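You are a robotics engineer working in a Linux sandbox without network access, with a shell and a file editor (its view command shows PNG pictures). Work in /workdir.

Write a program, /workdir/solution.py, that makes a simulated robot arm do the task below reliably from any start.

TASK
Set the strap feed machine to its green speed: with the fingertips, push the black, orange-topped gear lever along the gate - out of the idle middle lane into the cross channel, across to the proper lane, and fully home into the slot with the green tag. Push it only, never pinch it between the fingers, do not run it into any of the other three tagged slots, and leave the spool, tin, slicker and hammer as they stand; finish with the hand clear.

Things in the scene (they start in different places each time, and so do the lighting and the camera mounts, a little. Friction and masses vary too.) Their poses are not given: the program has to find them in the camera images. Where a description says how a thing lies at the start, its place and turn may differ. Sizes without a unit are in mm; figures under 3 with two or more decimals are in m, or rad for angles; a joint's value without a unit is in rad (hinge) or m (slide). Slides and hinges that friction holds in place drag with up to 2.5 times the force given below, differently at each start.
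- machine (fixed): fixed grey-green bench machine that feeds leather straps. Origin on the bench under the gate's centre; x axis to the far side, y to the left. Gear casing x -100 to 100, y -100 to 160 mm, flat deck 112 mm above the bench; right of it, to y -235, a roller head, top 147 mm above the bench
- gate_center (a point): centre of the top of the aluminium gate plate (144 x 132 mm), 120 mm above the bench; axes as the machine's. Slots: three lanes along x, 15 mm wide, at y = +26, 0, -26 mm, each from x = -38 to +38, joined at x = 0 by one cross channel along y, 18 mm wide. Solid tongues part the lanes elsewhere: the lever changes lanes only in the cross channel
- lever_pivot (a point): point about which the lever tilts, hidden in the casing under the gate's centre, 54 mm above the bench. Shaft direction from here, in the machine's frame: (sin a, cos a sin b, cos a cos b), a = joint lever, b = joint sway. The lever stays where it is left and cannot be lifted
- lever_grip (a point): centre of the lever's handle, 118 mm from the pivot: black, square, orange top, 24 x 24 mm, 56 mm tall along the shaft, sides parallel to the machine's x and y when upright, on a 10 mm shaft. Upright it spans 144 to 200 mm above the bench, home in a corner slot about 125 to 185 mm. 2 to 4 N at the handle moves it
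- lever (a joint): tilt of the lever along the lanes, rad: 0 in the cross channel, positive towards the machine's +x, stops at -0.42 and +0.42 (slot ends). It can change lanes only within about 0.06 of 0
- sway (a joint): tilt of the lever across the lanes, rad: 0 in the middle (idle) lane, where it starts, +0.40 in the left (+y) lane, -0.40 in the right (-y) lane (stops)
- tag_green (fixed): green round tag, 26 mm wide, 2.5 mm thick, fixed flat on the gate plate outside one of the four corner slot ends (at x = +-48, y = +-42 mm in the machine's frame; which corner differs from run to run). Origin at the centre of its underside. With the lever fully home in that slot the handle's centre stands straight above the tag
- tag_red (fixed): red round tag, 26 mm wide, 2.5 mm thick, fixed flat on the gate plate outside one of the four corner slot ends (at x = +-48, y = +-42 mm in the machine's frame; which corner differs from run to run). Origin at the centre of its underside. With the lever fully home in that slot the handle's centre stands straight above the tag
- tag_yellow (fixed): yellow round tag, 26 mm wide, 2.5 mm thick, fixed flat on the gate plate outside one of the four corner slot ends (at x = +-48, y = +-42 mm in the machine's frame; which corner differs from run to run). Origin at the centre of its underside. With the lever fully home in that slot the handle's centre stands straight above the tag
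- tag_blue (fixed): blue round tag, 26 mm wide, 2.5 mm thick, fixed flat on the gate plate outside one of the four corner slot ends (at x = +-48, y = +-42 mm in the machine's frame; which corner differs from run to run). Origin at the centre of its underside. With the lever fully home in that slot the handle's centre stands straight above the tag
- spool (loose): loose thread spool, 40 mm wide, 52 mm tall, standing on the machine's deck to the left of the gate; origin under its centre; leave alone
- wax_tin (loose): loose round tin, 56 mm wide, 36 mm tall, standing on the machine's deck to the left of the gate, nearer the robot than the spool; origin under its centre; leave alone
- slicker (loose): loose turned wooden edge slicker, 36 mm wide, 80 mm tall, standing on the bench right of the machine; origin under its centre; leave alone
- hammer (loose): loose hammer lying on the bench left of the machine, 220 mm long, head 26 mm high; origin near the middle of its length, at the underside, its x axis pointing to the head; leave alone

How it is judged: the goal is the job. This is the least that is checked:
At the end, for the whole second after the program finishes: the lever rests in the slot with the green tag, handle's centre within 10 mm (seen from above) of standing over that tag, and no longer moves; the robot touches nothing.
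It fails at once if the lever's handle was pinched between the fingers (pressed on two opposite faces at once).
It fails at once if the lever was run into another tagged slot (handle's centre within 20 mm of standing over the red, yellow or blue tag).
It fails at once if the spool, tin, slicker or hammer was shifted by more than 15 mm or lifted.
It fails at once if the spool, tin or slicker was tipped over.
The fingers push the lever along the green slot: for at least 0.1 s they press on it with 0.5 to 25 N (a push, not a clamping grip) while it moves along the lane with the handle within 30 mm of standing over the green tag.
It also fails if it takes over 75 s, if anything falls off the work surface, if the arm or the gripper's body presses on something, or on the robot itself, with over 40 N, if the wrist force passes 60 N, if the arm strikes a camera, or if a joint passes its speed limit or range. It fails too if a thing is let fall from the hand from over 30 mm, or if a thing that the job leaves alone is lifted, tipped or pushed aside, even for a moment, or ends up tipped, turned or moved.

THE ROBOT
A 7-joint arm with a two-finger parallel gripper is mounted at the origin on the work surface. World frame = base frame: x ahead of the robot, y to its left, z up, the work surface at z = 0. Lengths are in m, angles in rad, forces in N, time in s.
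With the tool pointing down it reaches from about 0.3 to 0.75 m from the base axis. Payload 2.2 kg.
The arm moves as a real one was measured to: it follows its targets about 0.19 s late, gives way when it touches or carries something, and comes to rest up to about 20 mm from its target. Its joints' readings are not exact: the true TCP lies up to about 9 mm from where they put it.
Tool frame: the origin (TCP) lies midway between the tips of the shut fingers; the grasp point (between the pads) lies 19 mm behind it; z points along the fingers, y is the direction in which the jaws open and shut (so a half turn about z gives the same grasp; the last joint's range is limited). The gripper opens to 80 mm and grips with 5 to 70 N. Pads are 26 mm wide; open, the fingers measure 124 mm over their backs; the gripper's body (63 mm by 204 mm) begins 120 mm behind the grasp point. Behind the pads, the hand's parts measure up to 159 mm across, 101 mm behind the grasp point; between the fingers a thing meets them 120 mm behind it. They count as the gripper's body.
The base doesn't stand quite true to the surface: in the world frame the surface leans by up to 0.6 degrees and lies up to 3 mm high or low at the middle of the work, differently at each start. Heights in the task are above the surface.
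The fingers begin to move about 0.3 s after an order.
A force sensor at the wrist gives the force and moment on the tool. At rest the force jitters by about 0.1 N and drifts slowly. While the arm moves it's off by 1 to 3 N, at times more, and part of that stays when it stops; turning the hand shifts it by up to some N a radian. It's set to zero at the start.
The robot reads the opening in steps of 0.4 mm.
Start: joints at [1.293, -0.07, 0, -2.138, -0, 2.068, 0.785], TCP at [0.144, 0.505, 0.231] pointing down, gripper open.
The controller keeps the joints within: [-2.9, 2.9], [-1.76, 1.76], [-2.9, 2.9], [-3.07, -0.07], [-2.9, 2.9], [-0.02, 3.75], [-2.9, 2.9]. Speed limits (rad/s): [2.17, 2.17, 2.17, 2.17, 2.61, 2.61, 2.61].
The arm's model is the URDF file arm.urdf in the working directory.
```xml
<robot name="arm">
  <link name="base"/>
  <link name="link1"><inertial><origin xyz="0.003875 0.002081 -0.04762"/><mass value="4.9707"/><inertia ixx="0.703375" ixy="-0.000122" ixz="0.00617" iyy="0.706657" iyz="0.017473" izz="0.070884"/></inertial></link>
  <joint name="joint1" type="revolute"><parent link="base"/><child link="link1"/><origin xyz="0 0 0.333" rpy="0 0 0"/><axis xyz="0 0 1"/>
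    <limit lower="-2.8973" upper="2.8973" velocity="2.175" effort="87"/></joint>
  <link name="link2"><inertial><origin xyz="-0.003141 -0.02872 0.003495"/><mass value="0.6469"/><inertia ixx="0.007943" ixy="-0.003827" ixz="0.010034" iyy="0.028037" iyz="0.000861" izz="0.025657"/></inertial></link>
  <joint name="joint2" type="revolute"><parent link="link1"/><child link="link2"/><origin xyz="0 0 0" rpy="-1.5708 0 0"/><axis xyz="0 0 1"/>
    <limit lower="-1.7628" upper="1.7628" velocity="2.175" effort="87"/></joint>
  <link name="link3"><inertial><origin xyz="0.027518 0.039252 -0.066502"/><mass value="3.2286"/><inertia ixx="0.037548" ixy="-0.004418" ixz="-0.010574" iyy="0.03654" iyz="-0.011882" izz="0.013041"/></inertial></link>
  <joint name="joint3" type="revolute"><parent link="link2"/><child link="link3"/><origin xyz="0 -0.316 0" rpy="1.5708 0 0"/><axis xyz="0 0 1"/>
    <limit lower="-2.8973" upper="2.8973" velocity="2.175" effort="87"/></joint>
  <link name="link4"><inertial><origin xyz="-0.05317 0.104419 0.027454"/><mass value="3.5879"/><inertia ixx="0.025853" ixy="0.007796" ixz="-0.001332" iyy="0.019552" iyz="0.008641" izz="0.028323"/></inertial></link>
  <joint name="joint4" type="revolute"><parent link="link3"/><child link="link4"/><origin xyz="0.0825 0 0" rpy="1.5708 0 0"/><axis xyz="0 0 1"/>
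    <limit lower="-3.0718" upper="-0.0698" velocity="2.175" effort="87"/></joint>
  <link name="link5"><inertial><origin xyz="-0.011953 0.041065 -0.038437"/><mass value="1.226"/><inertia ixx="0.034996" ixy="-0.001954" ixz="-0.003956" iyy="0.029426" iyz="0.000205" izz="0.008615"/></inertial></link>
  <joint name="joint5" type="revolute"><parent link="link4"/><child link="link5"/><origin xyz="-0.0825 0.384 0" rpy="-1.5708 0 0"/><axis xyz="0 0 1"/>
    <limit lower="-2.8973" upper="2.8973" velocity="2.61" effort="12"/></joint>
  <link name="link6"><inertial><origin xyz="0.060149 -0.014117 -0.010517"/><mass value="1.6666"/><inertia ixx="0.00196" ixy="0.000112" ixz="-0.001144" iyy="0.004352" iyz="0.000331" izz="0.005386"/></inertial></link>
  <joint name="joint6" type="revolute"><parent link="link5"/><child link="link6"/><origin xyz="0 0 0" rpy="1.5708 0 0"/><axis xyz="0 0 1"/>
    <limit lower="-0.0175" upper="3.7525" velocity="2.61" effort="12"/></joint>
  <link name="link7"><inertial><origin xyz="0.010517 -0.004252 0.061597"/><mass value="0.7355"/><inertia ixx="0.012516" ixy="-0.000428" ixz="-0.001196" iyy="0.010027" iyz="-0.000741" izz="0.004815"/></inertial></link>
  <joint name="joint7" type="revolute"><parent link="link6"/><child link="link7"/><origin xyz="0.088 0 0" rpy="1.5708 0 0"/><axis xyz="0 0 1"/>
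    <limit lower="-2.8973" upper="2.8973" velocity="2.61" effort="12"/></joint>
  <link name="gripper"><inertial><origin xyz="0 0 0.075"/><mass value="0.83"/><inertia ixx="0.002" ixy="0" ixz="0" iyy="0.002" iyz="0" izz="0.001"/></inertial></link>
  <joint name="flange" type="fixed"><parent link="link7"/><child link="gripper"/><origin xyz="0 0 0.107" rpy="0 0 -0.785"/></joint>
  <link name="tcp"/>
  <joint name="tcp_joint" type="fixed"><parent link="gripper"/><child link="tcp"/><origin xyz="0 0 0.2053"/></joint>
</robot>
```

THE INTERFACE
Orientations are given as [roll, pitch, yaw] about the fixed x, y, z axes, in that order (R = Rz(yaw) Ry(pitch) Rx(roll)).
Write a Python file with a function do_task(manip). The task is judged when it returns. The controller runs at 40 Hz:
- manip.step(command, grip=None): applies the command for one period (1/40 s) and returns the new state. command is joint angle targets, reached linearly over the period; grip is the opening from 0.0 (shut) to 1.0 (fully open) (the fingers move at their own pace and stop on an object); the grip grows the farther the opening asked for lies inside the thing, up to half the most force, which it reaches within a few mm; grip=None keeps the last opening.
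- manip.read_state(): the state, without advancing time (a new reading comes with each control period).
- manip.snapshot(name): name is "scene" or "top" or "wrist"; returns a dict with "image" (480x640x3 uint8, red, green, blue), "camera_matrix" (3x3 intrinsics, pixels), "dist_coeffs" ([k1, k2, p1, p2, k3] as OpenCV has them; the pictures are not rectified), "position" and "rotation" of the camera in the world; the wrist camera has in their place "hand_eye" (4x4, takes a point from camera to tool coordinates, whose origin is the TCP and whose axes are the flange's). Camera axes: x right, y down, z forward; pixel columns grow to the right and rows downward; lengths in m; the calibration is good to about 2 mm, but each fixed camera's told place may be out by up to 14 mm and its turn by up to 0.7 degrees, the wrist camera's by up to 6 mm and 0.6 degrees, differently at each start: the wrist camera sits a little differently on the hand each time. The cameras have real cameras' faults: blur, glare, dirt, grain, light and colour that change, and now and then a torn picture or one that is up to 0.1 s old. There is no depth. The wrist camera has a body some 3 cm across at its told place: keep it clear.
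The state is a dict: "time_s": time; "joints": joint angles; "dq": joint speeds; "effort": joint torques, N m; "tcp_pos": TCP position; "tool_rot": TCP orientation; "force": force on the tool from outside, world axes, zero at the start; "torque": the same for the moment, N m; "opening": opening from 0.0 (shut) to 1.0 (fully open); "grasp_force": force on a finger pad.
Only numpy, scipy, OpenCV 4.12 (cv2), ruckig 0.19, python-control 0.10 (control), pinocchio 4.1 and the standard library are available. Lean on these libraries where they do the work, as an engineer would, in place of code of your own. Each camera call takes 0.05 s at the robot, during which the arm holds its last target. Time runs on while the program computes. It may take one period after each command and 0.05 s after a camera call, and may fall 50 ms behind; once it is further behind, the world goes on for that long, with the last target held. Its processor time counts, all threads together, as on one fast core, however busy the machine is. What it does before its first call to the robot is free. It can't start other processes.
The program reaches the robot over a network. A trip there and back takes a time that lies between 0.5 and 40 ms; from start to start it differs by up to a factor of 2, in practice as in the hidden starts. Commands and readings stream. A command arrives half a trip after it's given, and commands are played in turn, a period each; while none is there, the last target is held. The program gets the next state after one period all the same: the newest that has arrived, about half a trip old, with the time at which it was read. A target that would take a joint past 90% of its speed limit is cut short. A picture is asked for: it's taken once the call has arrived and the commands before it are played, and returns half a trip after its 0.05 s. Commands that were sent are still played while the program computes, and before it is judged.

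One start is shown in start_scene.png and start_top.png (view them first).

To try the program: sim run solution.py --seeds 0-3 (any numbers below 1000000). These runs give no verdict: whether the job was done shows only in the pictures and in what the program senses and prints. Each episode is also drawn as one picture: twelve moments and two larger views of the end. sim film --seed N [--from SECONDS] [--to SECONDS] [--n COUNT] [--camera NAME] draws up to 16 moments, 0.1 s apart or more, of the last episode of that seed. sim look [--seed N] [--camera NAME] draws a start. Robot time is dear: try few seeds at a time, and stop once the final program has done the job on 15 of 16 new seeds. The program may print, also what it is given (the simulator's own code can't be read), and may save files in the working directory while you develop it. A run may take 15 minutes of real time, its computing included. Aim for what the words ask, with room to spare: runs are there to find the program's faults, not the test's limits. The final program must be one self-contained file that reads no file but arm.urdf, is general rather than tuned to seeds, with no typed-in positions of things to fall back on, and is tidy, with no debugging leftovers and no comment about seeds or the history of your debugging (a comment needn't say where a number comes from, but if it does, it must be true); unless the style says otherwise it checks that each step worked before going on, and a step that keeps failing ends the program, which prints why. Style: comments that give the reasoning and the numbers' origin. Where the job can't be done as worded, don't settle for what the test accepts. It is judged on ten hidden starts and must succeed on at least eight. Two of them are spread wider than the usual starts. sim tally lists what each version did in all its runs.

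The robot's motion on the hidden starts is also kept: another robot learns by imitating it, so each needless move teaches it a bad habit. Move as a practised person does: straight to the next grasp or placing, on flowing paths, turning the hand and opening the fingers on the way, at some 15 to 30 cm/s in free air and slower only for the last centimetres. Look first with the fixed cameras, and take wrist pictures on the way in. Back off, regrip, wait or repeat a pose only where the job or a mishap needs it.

View /workdir/start_scene.png

View /workdir/start_top.png

```bash
cd /workdir; ls -la; sim --help; cat arm.urdf | head -5; nproc; python3 -V
```

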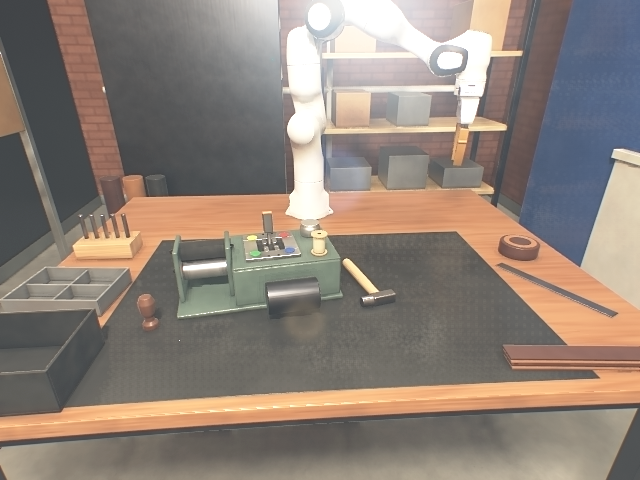

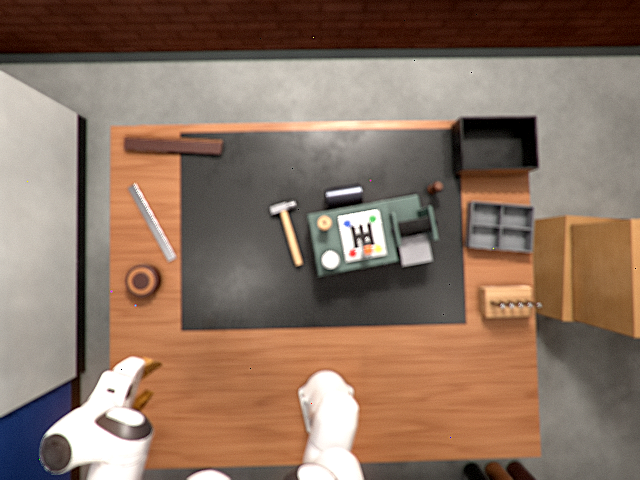

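```text
total 840
drwxr-xr-x  3 agent agent   4096 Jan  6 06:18 .
drwxr-xr-x 23 root  root    4096 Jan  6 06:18 ..
-rw-r--r--  1 agent agent   3568 Jan  1  1970 arm.urdf
drwxr-xr-x  2 agent agent   4096 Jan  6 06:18 pics
-rw-r--r--  1 agent agent 340261 Jan  1  1970 start_scene.png
-rw-r--r--  1 agent agent 495958 Jan  1  1970 start_top.png
usage: sim [-h] {run,look,film,tally} ...

positional arguments:
  {run,look,film,tally}

options:
  -h, --help            show this help message and exit
<robot name="arm">
  <link name="base"/>
  <link name="link1"><inertial><origin xyz="0.003875 0.002081 -0.04762"/><mass value="4.9707"/><inertia ixx="0.703375" ixy="-0.000122" ixz="0.00617" iyy="0.706657" iyz="0.017473" izz="0.070884"/></inertial></link>
  <joint name="joint1" type="revolute"><parent link="base"/><child link="link1"/><origin xyz="0 0 0.333" rpy="0 0 0"/><axis xyz="0 0 1"/>
    <limit lower="-2.8973" upper="2.8973" velocity="2.175" effort="87"/></joint>
4
Python 3.13.15
```

```bash
cd /workdir; for c in run look film tally; do sim $c --help; done; ls pics; sim look --seed 1 --camera wrist; sim look --seed 1; ls pics
```

```text
usage: sim run [-h] [--seeds SEEDS] [--film] program

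positional arguments:
  program

options:
  -h, --help     show this help message and exit
  --seeds SEEDS
  --film
usage: sim look [-h] [--seed SEED] [--camera CAMERA]

options:
  -h, --help       show this help message and exit
  --seed SEED
  --camera CAMERA
usage: sim film [-h] [--seed SEED] [--from START] [--to STOP] [--n N]
                [--camera CAMERA]

options:
  -h, --help       show this help message and exit
  --seed SEED
  --from START
  --to STOP
  --n N
  --camera CAMERA
usage: sim tally [-h] [program]

positional arguments:
  program

options:
  -h, --help  show this help message and exit
picture: /workdir/pics/look_1.png
picture: /workdir/pics/look_2.png
look_1.png
look_2.png
```

View /workdir/pics/look_1.png

View /workdir/pics/look_2.png

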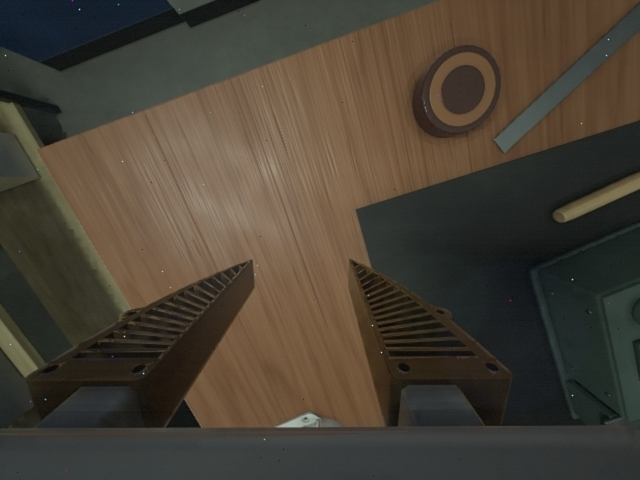

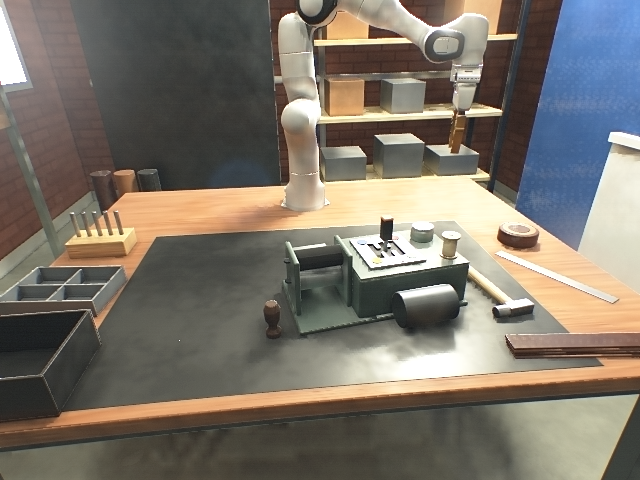

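```bash
cd /workdir; mkdir -p dev data; cat > dev/probe0.py <<'E'
import pickle, time, numpy as np
def do_task(m):
    d={n:m.snapshot(n) for n in ("top","scene","wrist")}
    d['top2']=m.snapshot('top')
    d['state']=m.read_state()
    pickle.dump(d,open('data/p0_%d.pkl'%(time.time()*1000),'wb'))
    np.set_printoptions(precision=4,suppress=True)
    for n in ("top","scene","wrist"):
        print(n,{k:v for k,v in d[n].items() if k!='image'})
    print(d['state'])
E
sim run dev/probe0.py --seeds 0-11 | head -120; ls data pics
```

```text
seed 0: ran (1.63 s)
  peaks (forces smoothed over 0.04 s; joint_speed as a share of its limit): {'wrist_N': 0.04, 'joint_speed': 0.0}
  printed:
    top {'camera_matrix': array([[366.73,   0.  , 320.78],
           [  0.  , 366.79, 231.74],
           [  0.  ,   0.  ,   1.  ]]), 'dist_coeffs': array([-0.0328,  0.0366, -0.0002,  0.    , -0.0126]), 'position': array([ 0.499 , -0.0035,  1.28  ]), 'rotation': array([-3.0787,  0.0072, -1.5654])}
    scene {'camera_matrix': array([[398.4,   0. , 318. ],
           [  0. , 398.4, 247.5],
           [  0. ,   0. ,   1. ]]), 'dist_coeffs': array([0.0368, 0.    , 0.    , 0.    , 0.    ]), 'position': array([ 1.4623, -0.1014,  0.5539]), 'rotation': array([-2.0101, -0.0175,  1.4681])}
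    wrist {'camera_matrix': array([[231.5229,   0.    , 321.1369],
           [  0.    , 231.6257, 240.868 ],
           [  0.    ,   0.    ,   1.    ]]), 'dist_coeffs': array([0., 0., 0., 0., 0.]), 'hand_eye': array([[ 0.0008, -0.9706, -0.2409,  0.0713],
           [ 1.    ,  0.0006,  0.0006,  0.0129],
           [-0.0005, -0.2409,  0.9706, -0.1856],
           [ 0.    ,  0.    ,  0.    ,  1.    ]])}
    {'time_s': 0.3167, 'joints': array([ 1.293 , -0.0649,  0.    , -2.1412,  0.    ,  2.0674,  0.785 ]), 'dq': array([-0.0005,  0.0006,  0.0012, -0.0008,  0.0001,  0.0005, -0.0006]), 'effort': array([ -0.0214, -29.1011,  -0.1063,  23.5415,   0.5401,   2.6137,
             0.0671]), 'tcp_pos': array([0.1434, 0.5029, 0.2268]), 'tool_rot': array([-3.1416,  0.0089,  1.293 ]), 'force': array([-0.0521, -0.1031, -0.0167]), 'torque': array([-0.0057, -0.0145, -0.0051]), 'grasp_force': 0.0, 'opening': 0.9991304347826087}
seed 1: ran (1.63 s)
  peaks (forces smoothed over 0.04 s; joint_speed as a share of its limit): {'wrist_N': 0.05, 'joint_speed': 0.0}
  printed:
    top {'camera_matrix': array([[366.73,   0.  , 320.78],
           [  0.  , 366.79, 231.74],
           [  0.  ,   0.  ,   1.  ]]), 'dist_coeffs': array([-0.0328,  0.0366, -0.0002,  0.    , -0.0126]), 'position': array([0.4986, 0.028 , 1.2534]), 'rotation': array([-3.0838, -0.0201, -1.556 ])}
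    scene {'camera_matrix': array([[398.4,   0. , 318. ],
           [  0. , 398.4, 247.5],
           [  0. ,   0. ,   1. ]]), 'dist_coeffs': array([0.0368, 0.    , 0.    , 0.    , 0.    ]), 'position': array([ 1.4543, -0.0749,  0.5374]), 'rotation': array([-2.0373,  0.0157,  1.4815])}
    wrist {'camera_matrix': array([[231.5229,   0.    , 321.1369],
           [  0.    , 231.6257, 240.868 ],
           [  0.    ,   0.    ,   1.    ]]), 'dist_coeffs': array([0., 0., 0., 0., 0.]), 'hand_eye': array([[ 0.0008, -0.9706, -0.2409,  0.0713],
           [ 1.    ,  0.0006,  0.0006,  0.0129],
           [-0.0005, -0.2409,  0.9706, -0.1856],
           [ 0.    ,  0.    ,  0.    ,  1.    ]])}
    {'time_s': 0.3167, 'joints': array([ 1.293 , -0.0648, -0.    , -2.1412,  0.    ,  2.0674,  0.785 ]), 'dq': array([ 0.0014, -0.0006,  0.0014, -0.0014, -0.0007,  0.0002,  0.0004]), 'effort': array([ -0.2091, -28.8626,  -0.3014,  23.6053,   0.5642,   2.7006,
             0.0475]), 'tcp_pos': array([0.1434, 0.5029, 0.2268]), 'tool_rot': array([-3.1416,  0.009 ,  1.293 ]), 'force': array([-0.031 , -0.0191,  0.1335]), 'torque': array([-0.0025, -0.0038, -0.0016]), 'grasp_force': 0.0, 'opening': 0.9991304347826087}
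seed 2: ran (1.65 s, 0.05 s of it while the program computed)
  peaks (forces smoothed over 0.04 s; joint_speed as a share of its limit): {'wrist_N': 0.05, 'joint_speed': 0.0}
  printed:
    top {'camera_matrix': array([[366.73,   0.  , 320.78],
           [  0.  , 366.79, 231.74],
           [  0.  ,   0.  ,   1.  ]]), 'dist_coeffs': array([-0.0328,  0.0366, -0.0002,  0.    , -0.0126]), 'position': array([ 0.4908, -0.0139,  1.2622]), 'rotation': array([-3.0774,  0.0398, -1.5696])}
    scene {'camera_matrix': array([[398.4,   0. , 318. ],
           [  0. , 398.4, 247.5],
           [  0. ,   0. ,   1. ]]), 'dist_coeffs': array([0.0368, 0.    , 0.    , 0.    , 0.    ]), 'position': array([ 1.4312, -0.0694,  0.539 ]), 'rotation': array([-2.0094, -0.0302,  1.4793])}
    wrist {'camera_matrix': array([[231.5229,   0.    , 321.1369],
           [  0.    , 231.6257, 240.868 ],
           [  0.    ,   0.    ,   1.    ]]), 'dist_coeffs': array([0., 0., 0., 0., 0.]), 'hand_eye': array([[ 0.0008, -0.9706, -0.2409,  0.0713],
           [ 1.    ,  0.0006,  0.0006,  0.0129],
           [-0.0005, -0.2409,  0.9706, -0.1856],
           [ 0.    ,  0.    ,  0.    ,  1.    ]])}
    {'time_s': 0.2917, 'joints': array([ 1.293 , -0.0649,  0.    , -2.1413,  0.    ,  2.0674,  0.785 ]), 'dq': array([ 0.001 , -0.0003, -0.0012, -0.0006,  0.001 ,  0.0019, -0.0003]), 'effort': array([ -0.0171, -29.151 ,  -0.0329,  23.478 ,   0.5767,   2.6552,
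             0.0035]), 'tcp_pos': array([0.1434, 0.5029, 0.2268]), 'tool_rot': array([-3.1416,  0.0089,  1.293 ]), 'force': array([0.1056, 0.1413, 0.0728]), 'torque': array([-0.0087, -0.0011,  0.0058]), 'grasp_force': 0.0, 'opening': 0.9991304347826087}
seed 3: ran (1.67 s, 0.07 s of it while the program computed)
  peaks (forces smoothed over 0.04 s; joint_speed as a share of its limit): {'wrist_N': 0.05, 'joint_speed': 0.0}
  printed:
    top {'camera_matrix': array([[366.73,   0.  , 320.78],
           [  0.  , 366.79, 231.74],
           [  0.  ,   0.  ,   1.  ]]), 'dist_coeffs': array([-0.0328,  0.0366, -0.0002,  0.    , -0.0126]), 'position': array([ 0.5082, -0.0119,  1.2914]), 'rotation': array([-3.1084,  0.004 , -1.5555])}
    scene {'camera_matrix': array([[398.4,   0. , 318. ],
           [  0. , 398.4, 247.5],
           [  0. ,   0. ,   1. ]]), 'dist_coeffs': array([0.0368, 0.    , 0.    , 0.    , 0.    ]), 'position': array([ 1.4463, -0.0656,  0.5461]), 'rotation': array([-2.0108,  0.0026,  1.4993])}
    wrist {'camera_matrix': array([[231.5229,   0.    , 321.1369],
           [  0.    , 231.6257, 240.868 ],
           [  0.    ,   0.    ,   1.    ]]), 'dist_coeffs': array([0., 0., 0., 0., 0.]), 'hand_eye': array([[ 0.0008, -0.9706, -0.2409,  0.0713],
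           [ 1.    ,  0.0006,  0.0006,  0.0129],
           [-0.0005, -0.2409,  0.9706, -0.1856],
           [ 0.    ,  0.    ,  0.    ,  1.    ]])}
    {'time_s': 0.2917, 'joints': array([ 1.293 , -0.0649, -0.    , -2.1412,  0.    ,  2.0674,  0.785 ]), 'dq': array([-0.0001, -0.0016,  0.001 , -0.0006,  0.0008,  0.0007,  0.0003]), 'effort': array([  0.2085, -29.1163,   0.2503,  23.5361,   0.5372,   2.6339,
             0.0649]), 'tcp_pos': array([0.1434, 0.5029, 0.2268]), 'tool_rot': array([-3.1416,  0.009 ,  1.2929]), 'force': array([ 0.0648, -0.2003, -0.0003]), 'torque': array([-0.004 , -0.0105, -0.0002]), 'grasp_force': 0.0, 'opening': 0.9991304347826087}
seed 4: ran (1.63 s)
  peaks (forces smoothed over 0.04 s; joint_speed as a share of its limit): {'wrist_N': 0.04, 'joint_speed': 0.0}
  printed:
    top {'camera_matrix': array([[366.73,   0.  , 320.78],
           [  0.  , 366.79, 231.74],
           [  0.  ,   0.  ,   1.  ]]), 'dist_coeffs': array([-0.0328,  0.0366, -0.0002,  0.    , -0.0126]), 'position': array([ 0.514 , -0.0008,  1.2765]), 'rotation': array([-3.0859,  0.0013, -1.6034])}
    scene {'camera_matrix': array([[398.4,   0. , 318. ],
           [  0. , 398.4, 247.5],
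           [  0. ,   0. ,   1. ]]), 'dist_coeffs': array([0.0368, 0.    , 0.    , 0.    , 0.    ]), 'position': array([ 1.4776, -0.0749,  0.5388]), 'rotation': array([-1.9585, -0.0143,  1.4984])}
    wrist {'camera_matrix': array([[231.5229,   0.    , 321.1369],
           [  0.    , 231.6257, 240.868 ],
           [  0.    ,   0.    ,   1.    ]]), 'dist_coeffs': array([0., 0., 0., 0., 0.]), 'hand_eye': array([[ 0.0008, -0.9706, -0.2409,  0.0713],
           [ 1.    ,  0.0006,  0.0006,  0.0129],
           [-0.0005, -0.2409,  0.9706, -0.1856],
           [ 0.    ,  0.    ,  0.    ,  1.    ]])}
    {'time_s': 0.3167, 'joints': array([ 1.293 , -0.0648,  0.    , -2.1412,  0.    ,  2.0674,  0.785 ]), 'dq': array([ 0.0006, -0.0005,  0.001 ,  0.    ,  0.0017,  0.0002, -0.0011]), 'effort': array([ -0.1521, -28.9054,  -0.2178,  23.5762,   0.5768,   2.6869,
             0.0312]), 'tcp_pos': array([0.1434, 0.5029, 0.2268]), 'tool_rot': array([-3.1416,  0.009 ,  1.293 ]), 'force': array([0.056 , 0.0541, 0.2282]), 'torque': array([-0.0058, -0.0055, -0.0011]), 'grasp_force': 0.0, 'opening': 0.9991304347826087}
seed 5: ran (1.62 s)
  peaks (forces smoothed over 0.04 s; joint_speed as a share of its limit): {'wrist_N': 0.06, 'joint_speed': 0.0}
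  printed:
    top {'camera_matrix': array([[366.73,   0.  , 320.78],
           [  0.  , 366.79, 231.74],
           [  0.  ,   0.  ,   1.  ]]), 'dist_coeffs': array([-0.0328,  0.0366, -0.0002,  0.    , -0.0126]), 'position': array([ 0.4964, -0.0073,  1.2823]), 'rotation': array([-3.087 ,  0.0026, -1.5831])}
    scene {'camera_matrix': array([[398.4,   0. , 318. ],
           [  0. , 398.4, 247.5],
           [  0. ,   0. ,   1. ]]), 'dist_coeffs': array([0.0368, 0.    , 0.    , 0.    , 0.    ]), 'position': array([ 1.4783, -0.0768,  0.5435]), 'rotation': array([-1.9904, -0.0031,  1.4971])}
    wrist {'camera_matrix': array([[231.5229,   0.    , 321.1369],
           [  0.    , 231.6257, 240.868 ],
           [  0.    ,   0.    ,   1.    ]]), 'dist_coeffs': array([0., 0., 0., 0., 0.]), 'hand_eye': array([[ 0.0008, -0.9706, -0.2409,  0.0713],
           [ 1.    ,  0.0006,  0.0006,  0.0129],
           [-0.0005, -0.2409,  0.9706, -0.1856],
           [ 0.    ,  0.    ,  0.    ,  1.    ]])}
    {'time_s': 0.3, 'joints': array([ 1.293 , -0.0649, -0.    , -2.1412,  0.    ,  2.0674,  0.785 ]), 'dq': array([-0.0011, -0.0012,  0.0009,  0.0001,  0.0005, -0.0001, -0.    ]), 'effort': array([ -0.0221, -29.1945,  -0.1426,  23.4891,   0.5888,   2.6461,
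             0.0834]), 'tcp_pos': array([0.1434, 0.5029, 0.2268]), 'tool_rot': array([-3.1416,  0.0089,  1.2929]), 'force': array([ 0.0944, -0.0044, -0.0423]), 'torque': array([-0.0021, -0.0052,  0.0052]), 'grasp_force': 0.0, 'opening': 0.9991304347826087}
seed 6: ran (1.72 s, 0.13 s of it while the program computed)
  peaks (forces smoothed over 0.04 s; joint_speed as a share of its limit): {'wrist_N': 0.04, 'joint_speed': 0.0}
  printed:
    top {'camera_matrix': array([[366.73,   0.  , 320.78],
           [  0.  , 366.79, 231.74],
           [  0.  ,   0.  ,   1.  ]]), 'dist_coeffs': array([-0.0328,  0.0366, -0.0002,  0.    , -0.0126]), 'position': array([0.4934, 0.0084, 1.2586]), 'rotation': array([-3.0654, -0.0148, -1.5491])}
    scene {'camera_matrix': array([[398.4,   0. , 318. ],
           [  0. , 398.4, 247.5],
           [  0. ,   0. ,   1. ]]), 'dist_coeffs': array([0.0368, 0.    , 0.    , 0.    , 0.    ]), 'position': array([ 1.4701, -0.0646,  0.5517]), 'rotation': array([-2.0132, -0.0174,  1.5059])}
    wrist {'camera_matrix': array([[231.5229,   0.    , 321.1369],
           [  0.    , 231.6257, 240.868 ],
           [  0.    ,   0.    ,   1.    ]]), 'dist_coeffs': array([0., 0., 0., 0., 0.]), 'hand_eye': array([[ 0.0008, -0.9706, -0.2409,  0.0713],
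           [ 1.    ,  0.0006,  0.0006,  0.0129],
           [-0.0005, -0.2409,  0.9706, -0.1856],
           [ 0.    ,  0.    ,  0.    ,  1.    ]])}
    {'time_s': 0.2833, 'joints': array([ 1.293 , -0.0649, -0.    , -2.1412, -0.    ,  2.0674,  0.785 ]), 'dq': array([-0.0004, -0.0002,  0.0009, -0.001 , -0.0007,  0.0003,  0.0006]), 'effort': array([ -0.2567, -28.9526,  -0.2701,  23.5917,   0.5584,   2.6828,
             0.0855]), 'tcp_pos': array([0.1434, 0.5029, 0.2268]), 'tool_rot': array([3.1416, 0.0089, 1.293 ]), 'force': array([-0.1733, -0.1302, -0.0388]), 'torque': array([ 0.0032, -0.0059, -0.0036]), 'grasp_force': 0.0, 'opening': 0.9991304347826087}
seed 7: ran (1.62 s)
data:
p0_1799216428013.pkl
p0_1799216430674.pkl
p0_1799216431029.pkl
p0_1799216431259.pkl
p0_1799216439278.pkl
p0_1799216442629.pkl
p0_1799216442894.pkl
p0_1799216442957.pkl
p0_1799216447102.pkl

pics:
look_1.png
look_2.png
```

```bash
cd /workdir; sleep 15; ls data pics; cat > dev/m0.py <<'E'
import pickle,glob,cv2,numpy as np
from scipy.spatial.transform import Rotation as Ro
def rect(s,z=0.12,res=0.002):
    R=Ro.from_euler('xyz',s['rotation']).as_matrix()
    xs=np.arange(0.85,0.25,-res); ys=np.arange(0.4,-0.4,-res)
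    X,Y=np.meshgrid(xs,ys,indexing='ij')
    P=np.stack([X,Y,0*X+z],-1).reshape(-1,3)
    uv=cv2.projectPoints((P-s['position'])@R,np.zeros(3),np.zeros(3),s['camera_matrix'],s['dist_coeffs'])[0].reshape(*X.shape,2).astype('f4')
    return cv2.remap(s['image'],uv,None,cv2.INTER_CUBIC)
ims=[rect(pickle.load(open(f,'rb'))['top']) for f in sorted(glob.glob('data/p0*'))]
while len(ims)%4: ims.append(ims[0]*0)
cv2.imwrite('pics/m.png',np.vstack([np.hstack(ims[i:i+4]) for i in range(0,len(ims),4)])[...,::-1])
E
python3 dev/m0.py
```

View /workdir/pics/m.png

```text
data:
p0_1799216428013.pkl
p0_1799216430674.pkl
p0_1799216431029.pkl
p0_1799216431259.pkl
p0_1799216439278.pkl
p0_1799216442629.pkl
p0_1799216442894.pkl
p0_1799216442957.pkl
p0_1799216447102.pkl
p0_1799216451893.pkl
p0_1799216452337.pkl
p0_1799216452637.pkl

pics:
look_1.png
look_2.png
```

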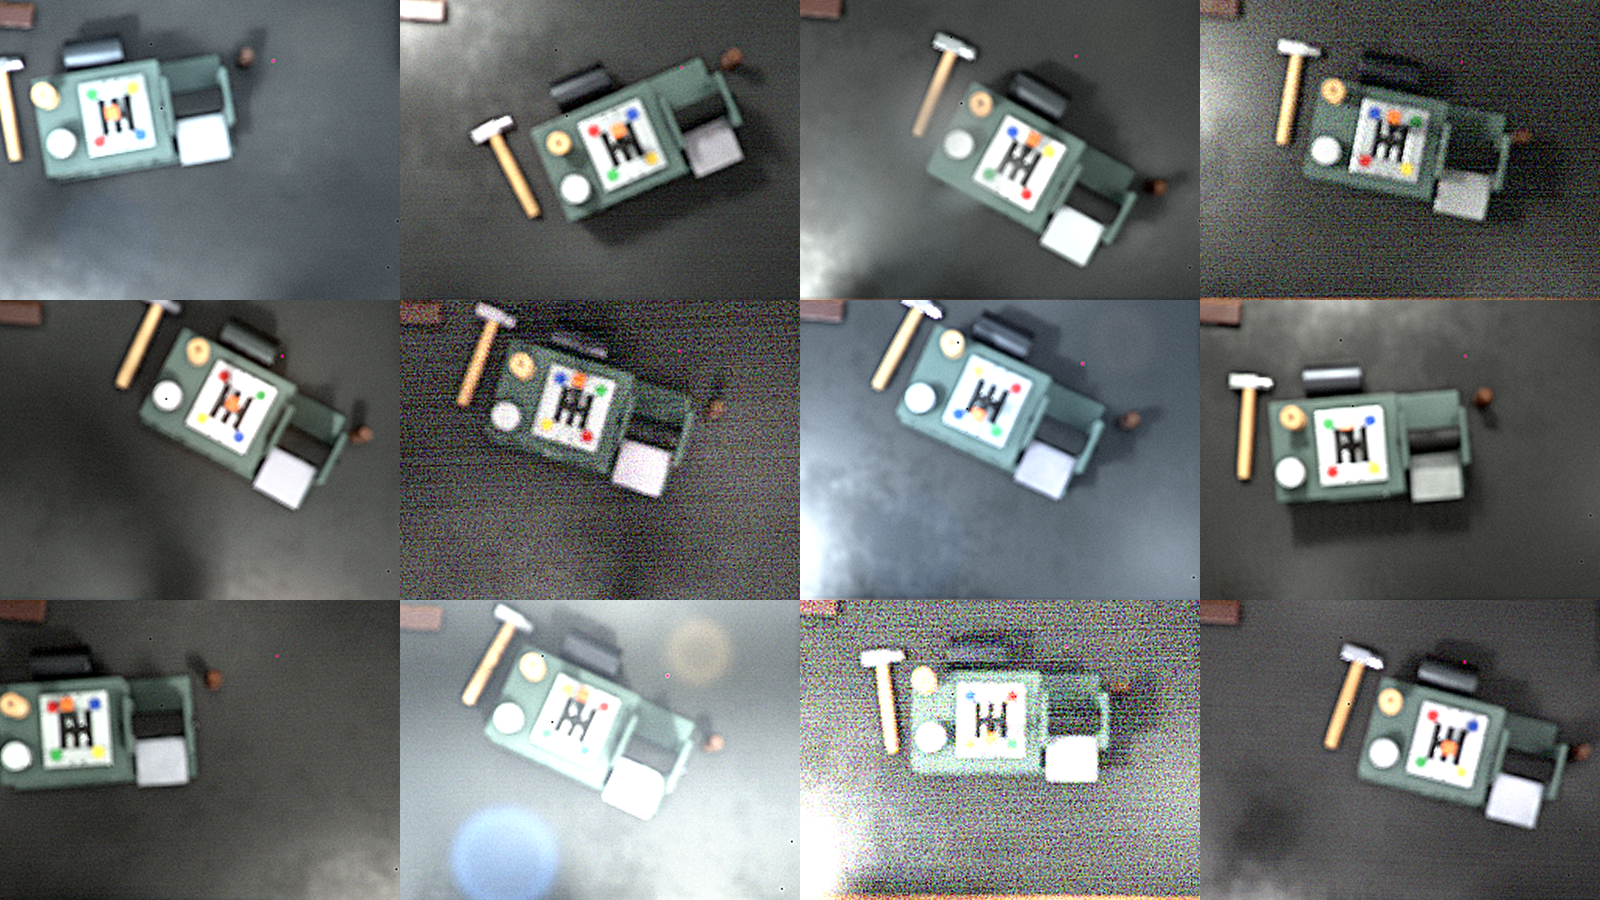

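```bash
cd /workdir; cat > dev/top.py <<'E'
import cv2,numpy as np
from scipy.spatial.transform import Rotation
cv2.setNumThreads(1)
TAGS=np.array([[.048,.042],[.048,-.042],[-.048,.042],[-.048,-.042]])
def rot2(a): return np.array([[np.cos(a),-np.sin(a)],[np.sin(a),np.cos(a)]])
def project(s,R,p,P):
    c=(P-p)@R; x=c[...,0]/c[...,2]; y=c[...,1]/c[...,2]
    k1,k2,p1,p2,k3=s['dist_coeffs']; r=x*x+y*y; g=1+r*(k1+r*(k2+r*k3)); K=s['camera_matrix']
    return np.stack([K[0,0]*(x*g+2*p1*x*y+p2*(r+2*x*x))+K[0,2],K[1,1]*(y*g+p1*(r+2*y*y)+2*p2*x*y)+K[1,2]],-1).astype('f4')
def pattern(x,y):
    v=np.full(x.shape,.4,'f4')
    v[(abs(x)<.072)&(abs(y)<.066)]=1
    lanes=(abs(x)<.038)&((abs(y)<.0075)|(abs(abs(y)-.026)<.0075))
    v[lanes|((abs(x)<.009)&(abs(y)<.0335))]=0.1
    v[np.hypot(abs(x)-.048,abs(y)-.042)<.013]=.65
    return v
def tmpl(yaw,res,half=.09):
    n=int(round(half/res)); g=(np.arange(4*(2*n+1))-(4*(2*n+1)-1)/2)*res/4
    X,Y=np.meshgrid(g,g,indexing='ij'); c,s=np.cos(yaw),np.sin(yaw)
    return cv2.GaussianBlur(cv2.resize(pattern(c*X+s*Y,-s*X+c*Y),(2*n+1,)*2,interpolation=cv2.INTER_AREA),(0,0),.6)
RES=.004
YAWS=np.radians(np.arange(-75,76,5)); TM=[tmpl(y,RES) for y in YAWS]
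def find(s):
    R=Rotation.from_euler('xyz',s['rotation']).as_matrix()
    xs=np.arange(.2,.92,RES); ys=np.arange(-.55,.55,RES)
    X,Y=np.meshgrid(xs,ys,indexing='ij')
    uv=project(s,R,s['position'],np.stack([X,Y,0*X+.12],-1))
    g=cv2.remap(cv2.GaussianBlur(cv2.cvtColor(s['image'],cv2.COLOR_RGB2GRAY),(0,0),.7),uv,None,cv2.INTER_LINEAR).astype('f4')
    M=np.array([cv2.matchTemplate(g,t,cv2.TM_CCOEFF_NORMED) for t in TM])
    k,i,j=np.unravel_index(M.argmax(),M.shape); n=TM[0].shape[0]//2
    M2=M.max(0); M2[max(i-8,0):i+9,max(j-8,0):j+9]=0
    a,b,c=[m[i-1:i+2,j-1:j+2].max() for m in M[k-1:k+2]]
    return xs[i+n],ys[j+n],YAWS[k]+np.radians(5)*.5*(a-c)/(a-2*b+c),M.max(),M2.max()
if __name__=='__main__':
    import glob,pickle,time
    for f in sorted(glob.glob('data/p0*')):
        d=pickle.load(open(f,'rb'))
        for k in('top','top2'):
            t=time.process_time(); r=find(d[k]); print(np.round(r,3),round(time.process_time()-t,3))
E
python3 dev/top.py
python3 - <<'E'
import pickle,glob,cv2,numpy as np
ims=[pickle.load(open(f,'rb'))['wrist']['image'][200:440,100:540] for f in sorted(glob.glob('/workdir/data/p0*'))]
cv2.imwrite('/workdir/pics/m.png',np.vstack([np.hstack(ims[i:i+3]) for i in range(0,len(ims),3)])[...,::-1])
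E
```

View /workdir/pics/m.png

```text
[0.62  0.166 0.169 0.83  0.357] 0.138
[0.62  0.166 0.169 0.821 0.353] 0.067
[ 0.564 -0.042  0.413  0.857  0.416] 0.045
[ 0.564 -0.042  0.412  0.856  0.415] 0.043
[ 0.524 -0.038 -0.503  0.871  0.412] 0.041
[ 0.524 -0.038 -0.503  0.871  0.413] 0.039
[ 0.568  0.022 -0.196  0.851  0.398] 0.052
[ 0.568  0.022 -0.196  0.852  0.401] 0.042
[ 0.636 -0.062 -0.485  0.857  0.375] 0.041
[ 0.636 -0.062 -0.485  0.856  0.365] 0.039
[ 0.636  0.054 -0.288  0.894  0.403] 0.043
[ 0.636  0.054 -0.287  0.892  0.403] 0.051
[ 0.648  0.026 -0.432  0.878  0.34 ] 0.058
[ 0.648  0.026 -0.432  0.878  0.34 ] 0.04
[0.56  0.098 0.087 0.923 0.403] 0.042
[0.56  0.098 0.087 0.924 0.403] 0.042
[0.592 0.25  0.071 0.898 0.381] 0.041
[0.592 0.25  0.071 0.893 0.373] 0.04
[ 0.608  0.05  -0.408  0.657  0.357] 0.043
[ 0.608  0.05  -0.401  0.529  0.334] 0.045
[ 0.612  0.018 -0.005  0.783  0.379] 0.045
[ 0.612  0.018 -0.006  0.787  0.381] 0.041
[ 0.564 -0.094 -0.248  0.886  0.42 ] 0.044
[ 0.564 -0.094 -0.248  0.886  0.419] 0.043
```

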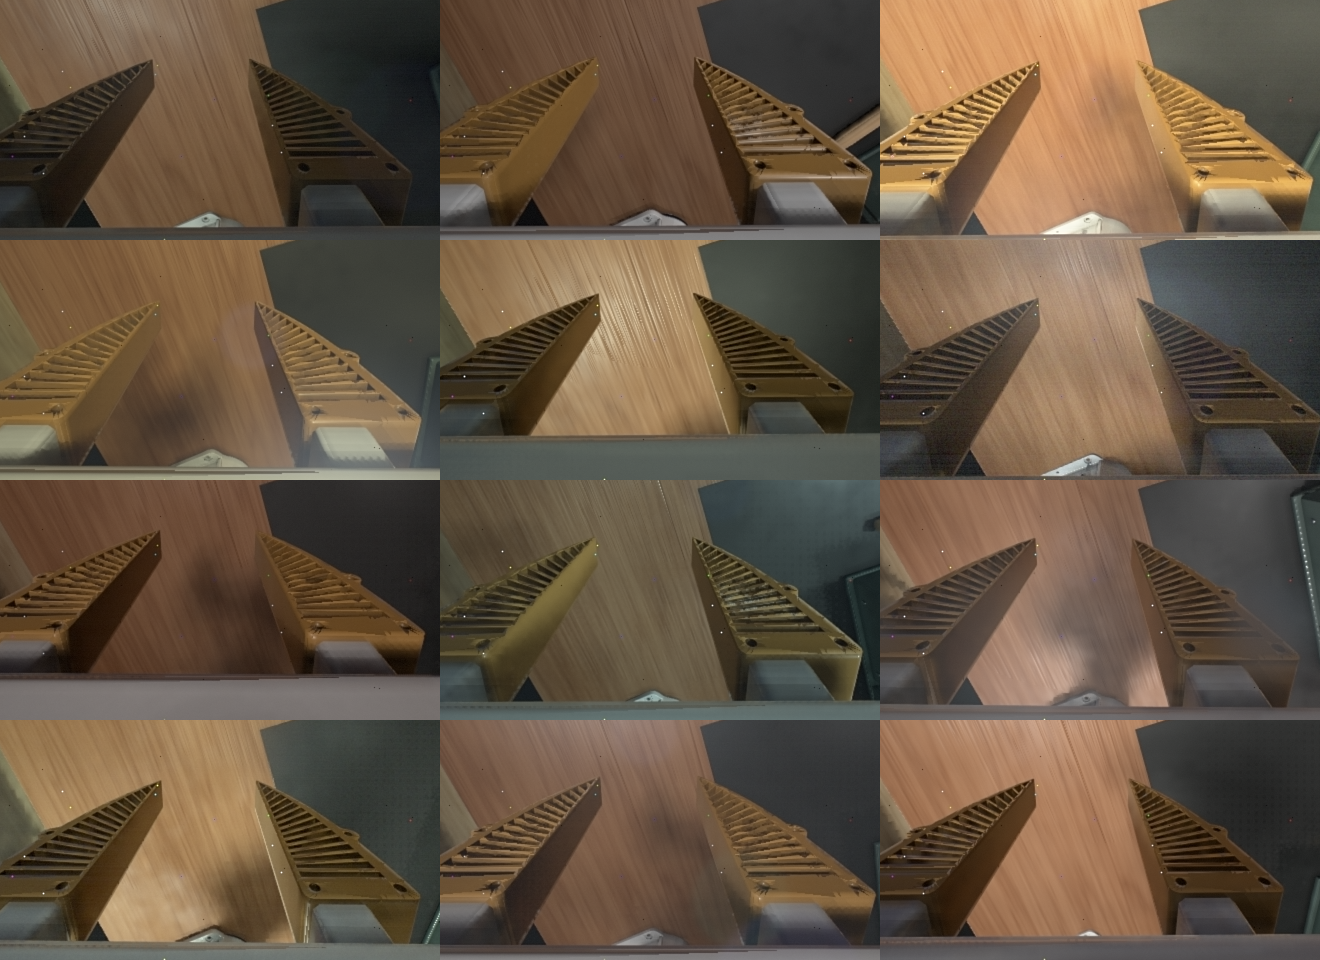

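```bash
cd /workdir; (sed '/^if __name__/,$d' dev/top.py; cat <<'E'
import pinocchio as pin, pickle
model=pin.buildModelFromUrdf('arm.urdf'); data=model.createData(); TCP=model.getFrameId('tcp')
def fk(q):
    pin.framesForwardKinematics(model,data,q); return data.oMf[TCP].copy()
def ik(q,p,R):
    q=q.copy()
    for _ in range(6):
        T=fk(q); e=np.r_[p-T.translation,pin.log3(R@T.rotation.T)]
        J=pin.computeFrameJacobian(model,data,q,TCP,pin.LOCAL_WORLD_ALIGNED); J[:,2]=0
        q+=np.linalg.lstsq(J,e,rcond=None)[0]
    return q
def down(y): return Rotation.from_euler('xyz',[np.pi,0,y]).as_matrix()
def do_task(m):
    top=m.snapshot('top'); x,y,psi,_,_=find(top); log=[]; pics=[]
    s=m.read_state(); S=dict(q=np.array(s['joints']),p=np.array(s['tcp_pos']),yaw=s['tool_rot'][2])
    def go(p,yaw,T,wait=0):
        n=int(T*40); p0,y0=S['p'],S['yaw']
        for i in range(1,n+1+int(wait*40)):
            u=min(i/n,1); u=u**3*(10-15*u+6*u*u)
            S['q']=ik(S['q'],p0+(p-p0)*u,down(y0+(yaw-y0)*u))
            log.append((S['q'],m.step(S['q'],0.)))
        S['p'],S['yaw']=p,yaw
    def pic():
        a=m.read_state(); i=m.snapshot('wrist'); pics.append((a,i,m.read_state()))
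    W=lambda a,b,z:np.r_[np.array([x,y])+rot2(psi)@[a,b],z]
    Y=psi+np.pi/2
    go(W(0,.09,.27),Y,2.4,.5);pic()
    go(W(0,0,.245),Y,.8,1.0);pic()
    go(W(.06,0,.245),Y,1,.8);pic()
    go(W(0.0,0,.245),Y,1.5,.8)
    go(W(0.004,0,.245),Y,.3,.6)
    go(W(0,.05,.245),Y,1,.8);pic()
    go(W(0,-.03,.245),Y,1.5,.8);pic()
    pickle.dump(dict(top=top,gate=(x,y,psi),log=log,pics=pics,scene=m.snapshot('scene')),open('data/p1_%d_%d.pkl'%(x*1000,y*1000),'wb'))
    print(x,y,psi)
E
) > dev/probe1.py; sim run dev/probe1.py --seeds 0,9,10 || sim run dev/probe1.py --seeds 8-10; ls data pics
```

```text
seed 0: ran (15.68 s)
  peaks (forces smoothed over 0.04 s; joint_speed as a share of its limit): {'wrist_N': 1.36, 'joint_speed': 0.5}
  printed:
    0.5240000000000002 -0.03799999999999959 -0.5027105109222643
seed 9: ran (15.7 s, 0.06 s of it while the program computed)
  peaks (forces smoothed over 0.04 s; joint_speed as a share of its limit): {'wrist_N': 1.45, 'joint_speed': 0.45}
  printed:
    0.6120000000000003 0.01800000000000046 -0.005349074806964709
seed 10: ran (15.71 s)
  peaks (forces smoothed over 0.04 s; joint_speed as a share of its limit): {'wrist_N': 1.44, 'joint_speed': 0.55}
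  printed:
    0.5640000000000003 -0.09399999999999964 -0.24769305470828118
seed 0 drawn, picture: /workdir/pics/film_15_0.png
seed 9 drawn, picture: /workdir/pics/film_15_9.png
seed 10 drawn, picture: /workdir/pics/film_15_10.png
3 run
data:
p0_1799216428013.pkl
p0_1799216430674.pkl
p0_1799216431029.pkl
p0_1799216431259.pkl
p0_1799216439278.pkl
p0_1799216442629.pkl
p0_1799216442894.pkl
p0_1799216442957.pkl
p0_1799216447102.pkl
p0_1799216451893.pkl
p0_1799216452337.pkl
p0_1799216452637.pkl
p1_524_-37.pkl
p1_564_-93.pkl
p1_612_18.pkl

pics:
film_15_0.png
film_15_10.png
film_15_9.png
look_1.png
look_2.png
m.png
```

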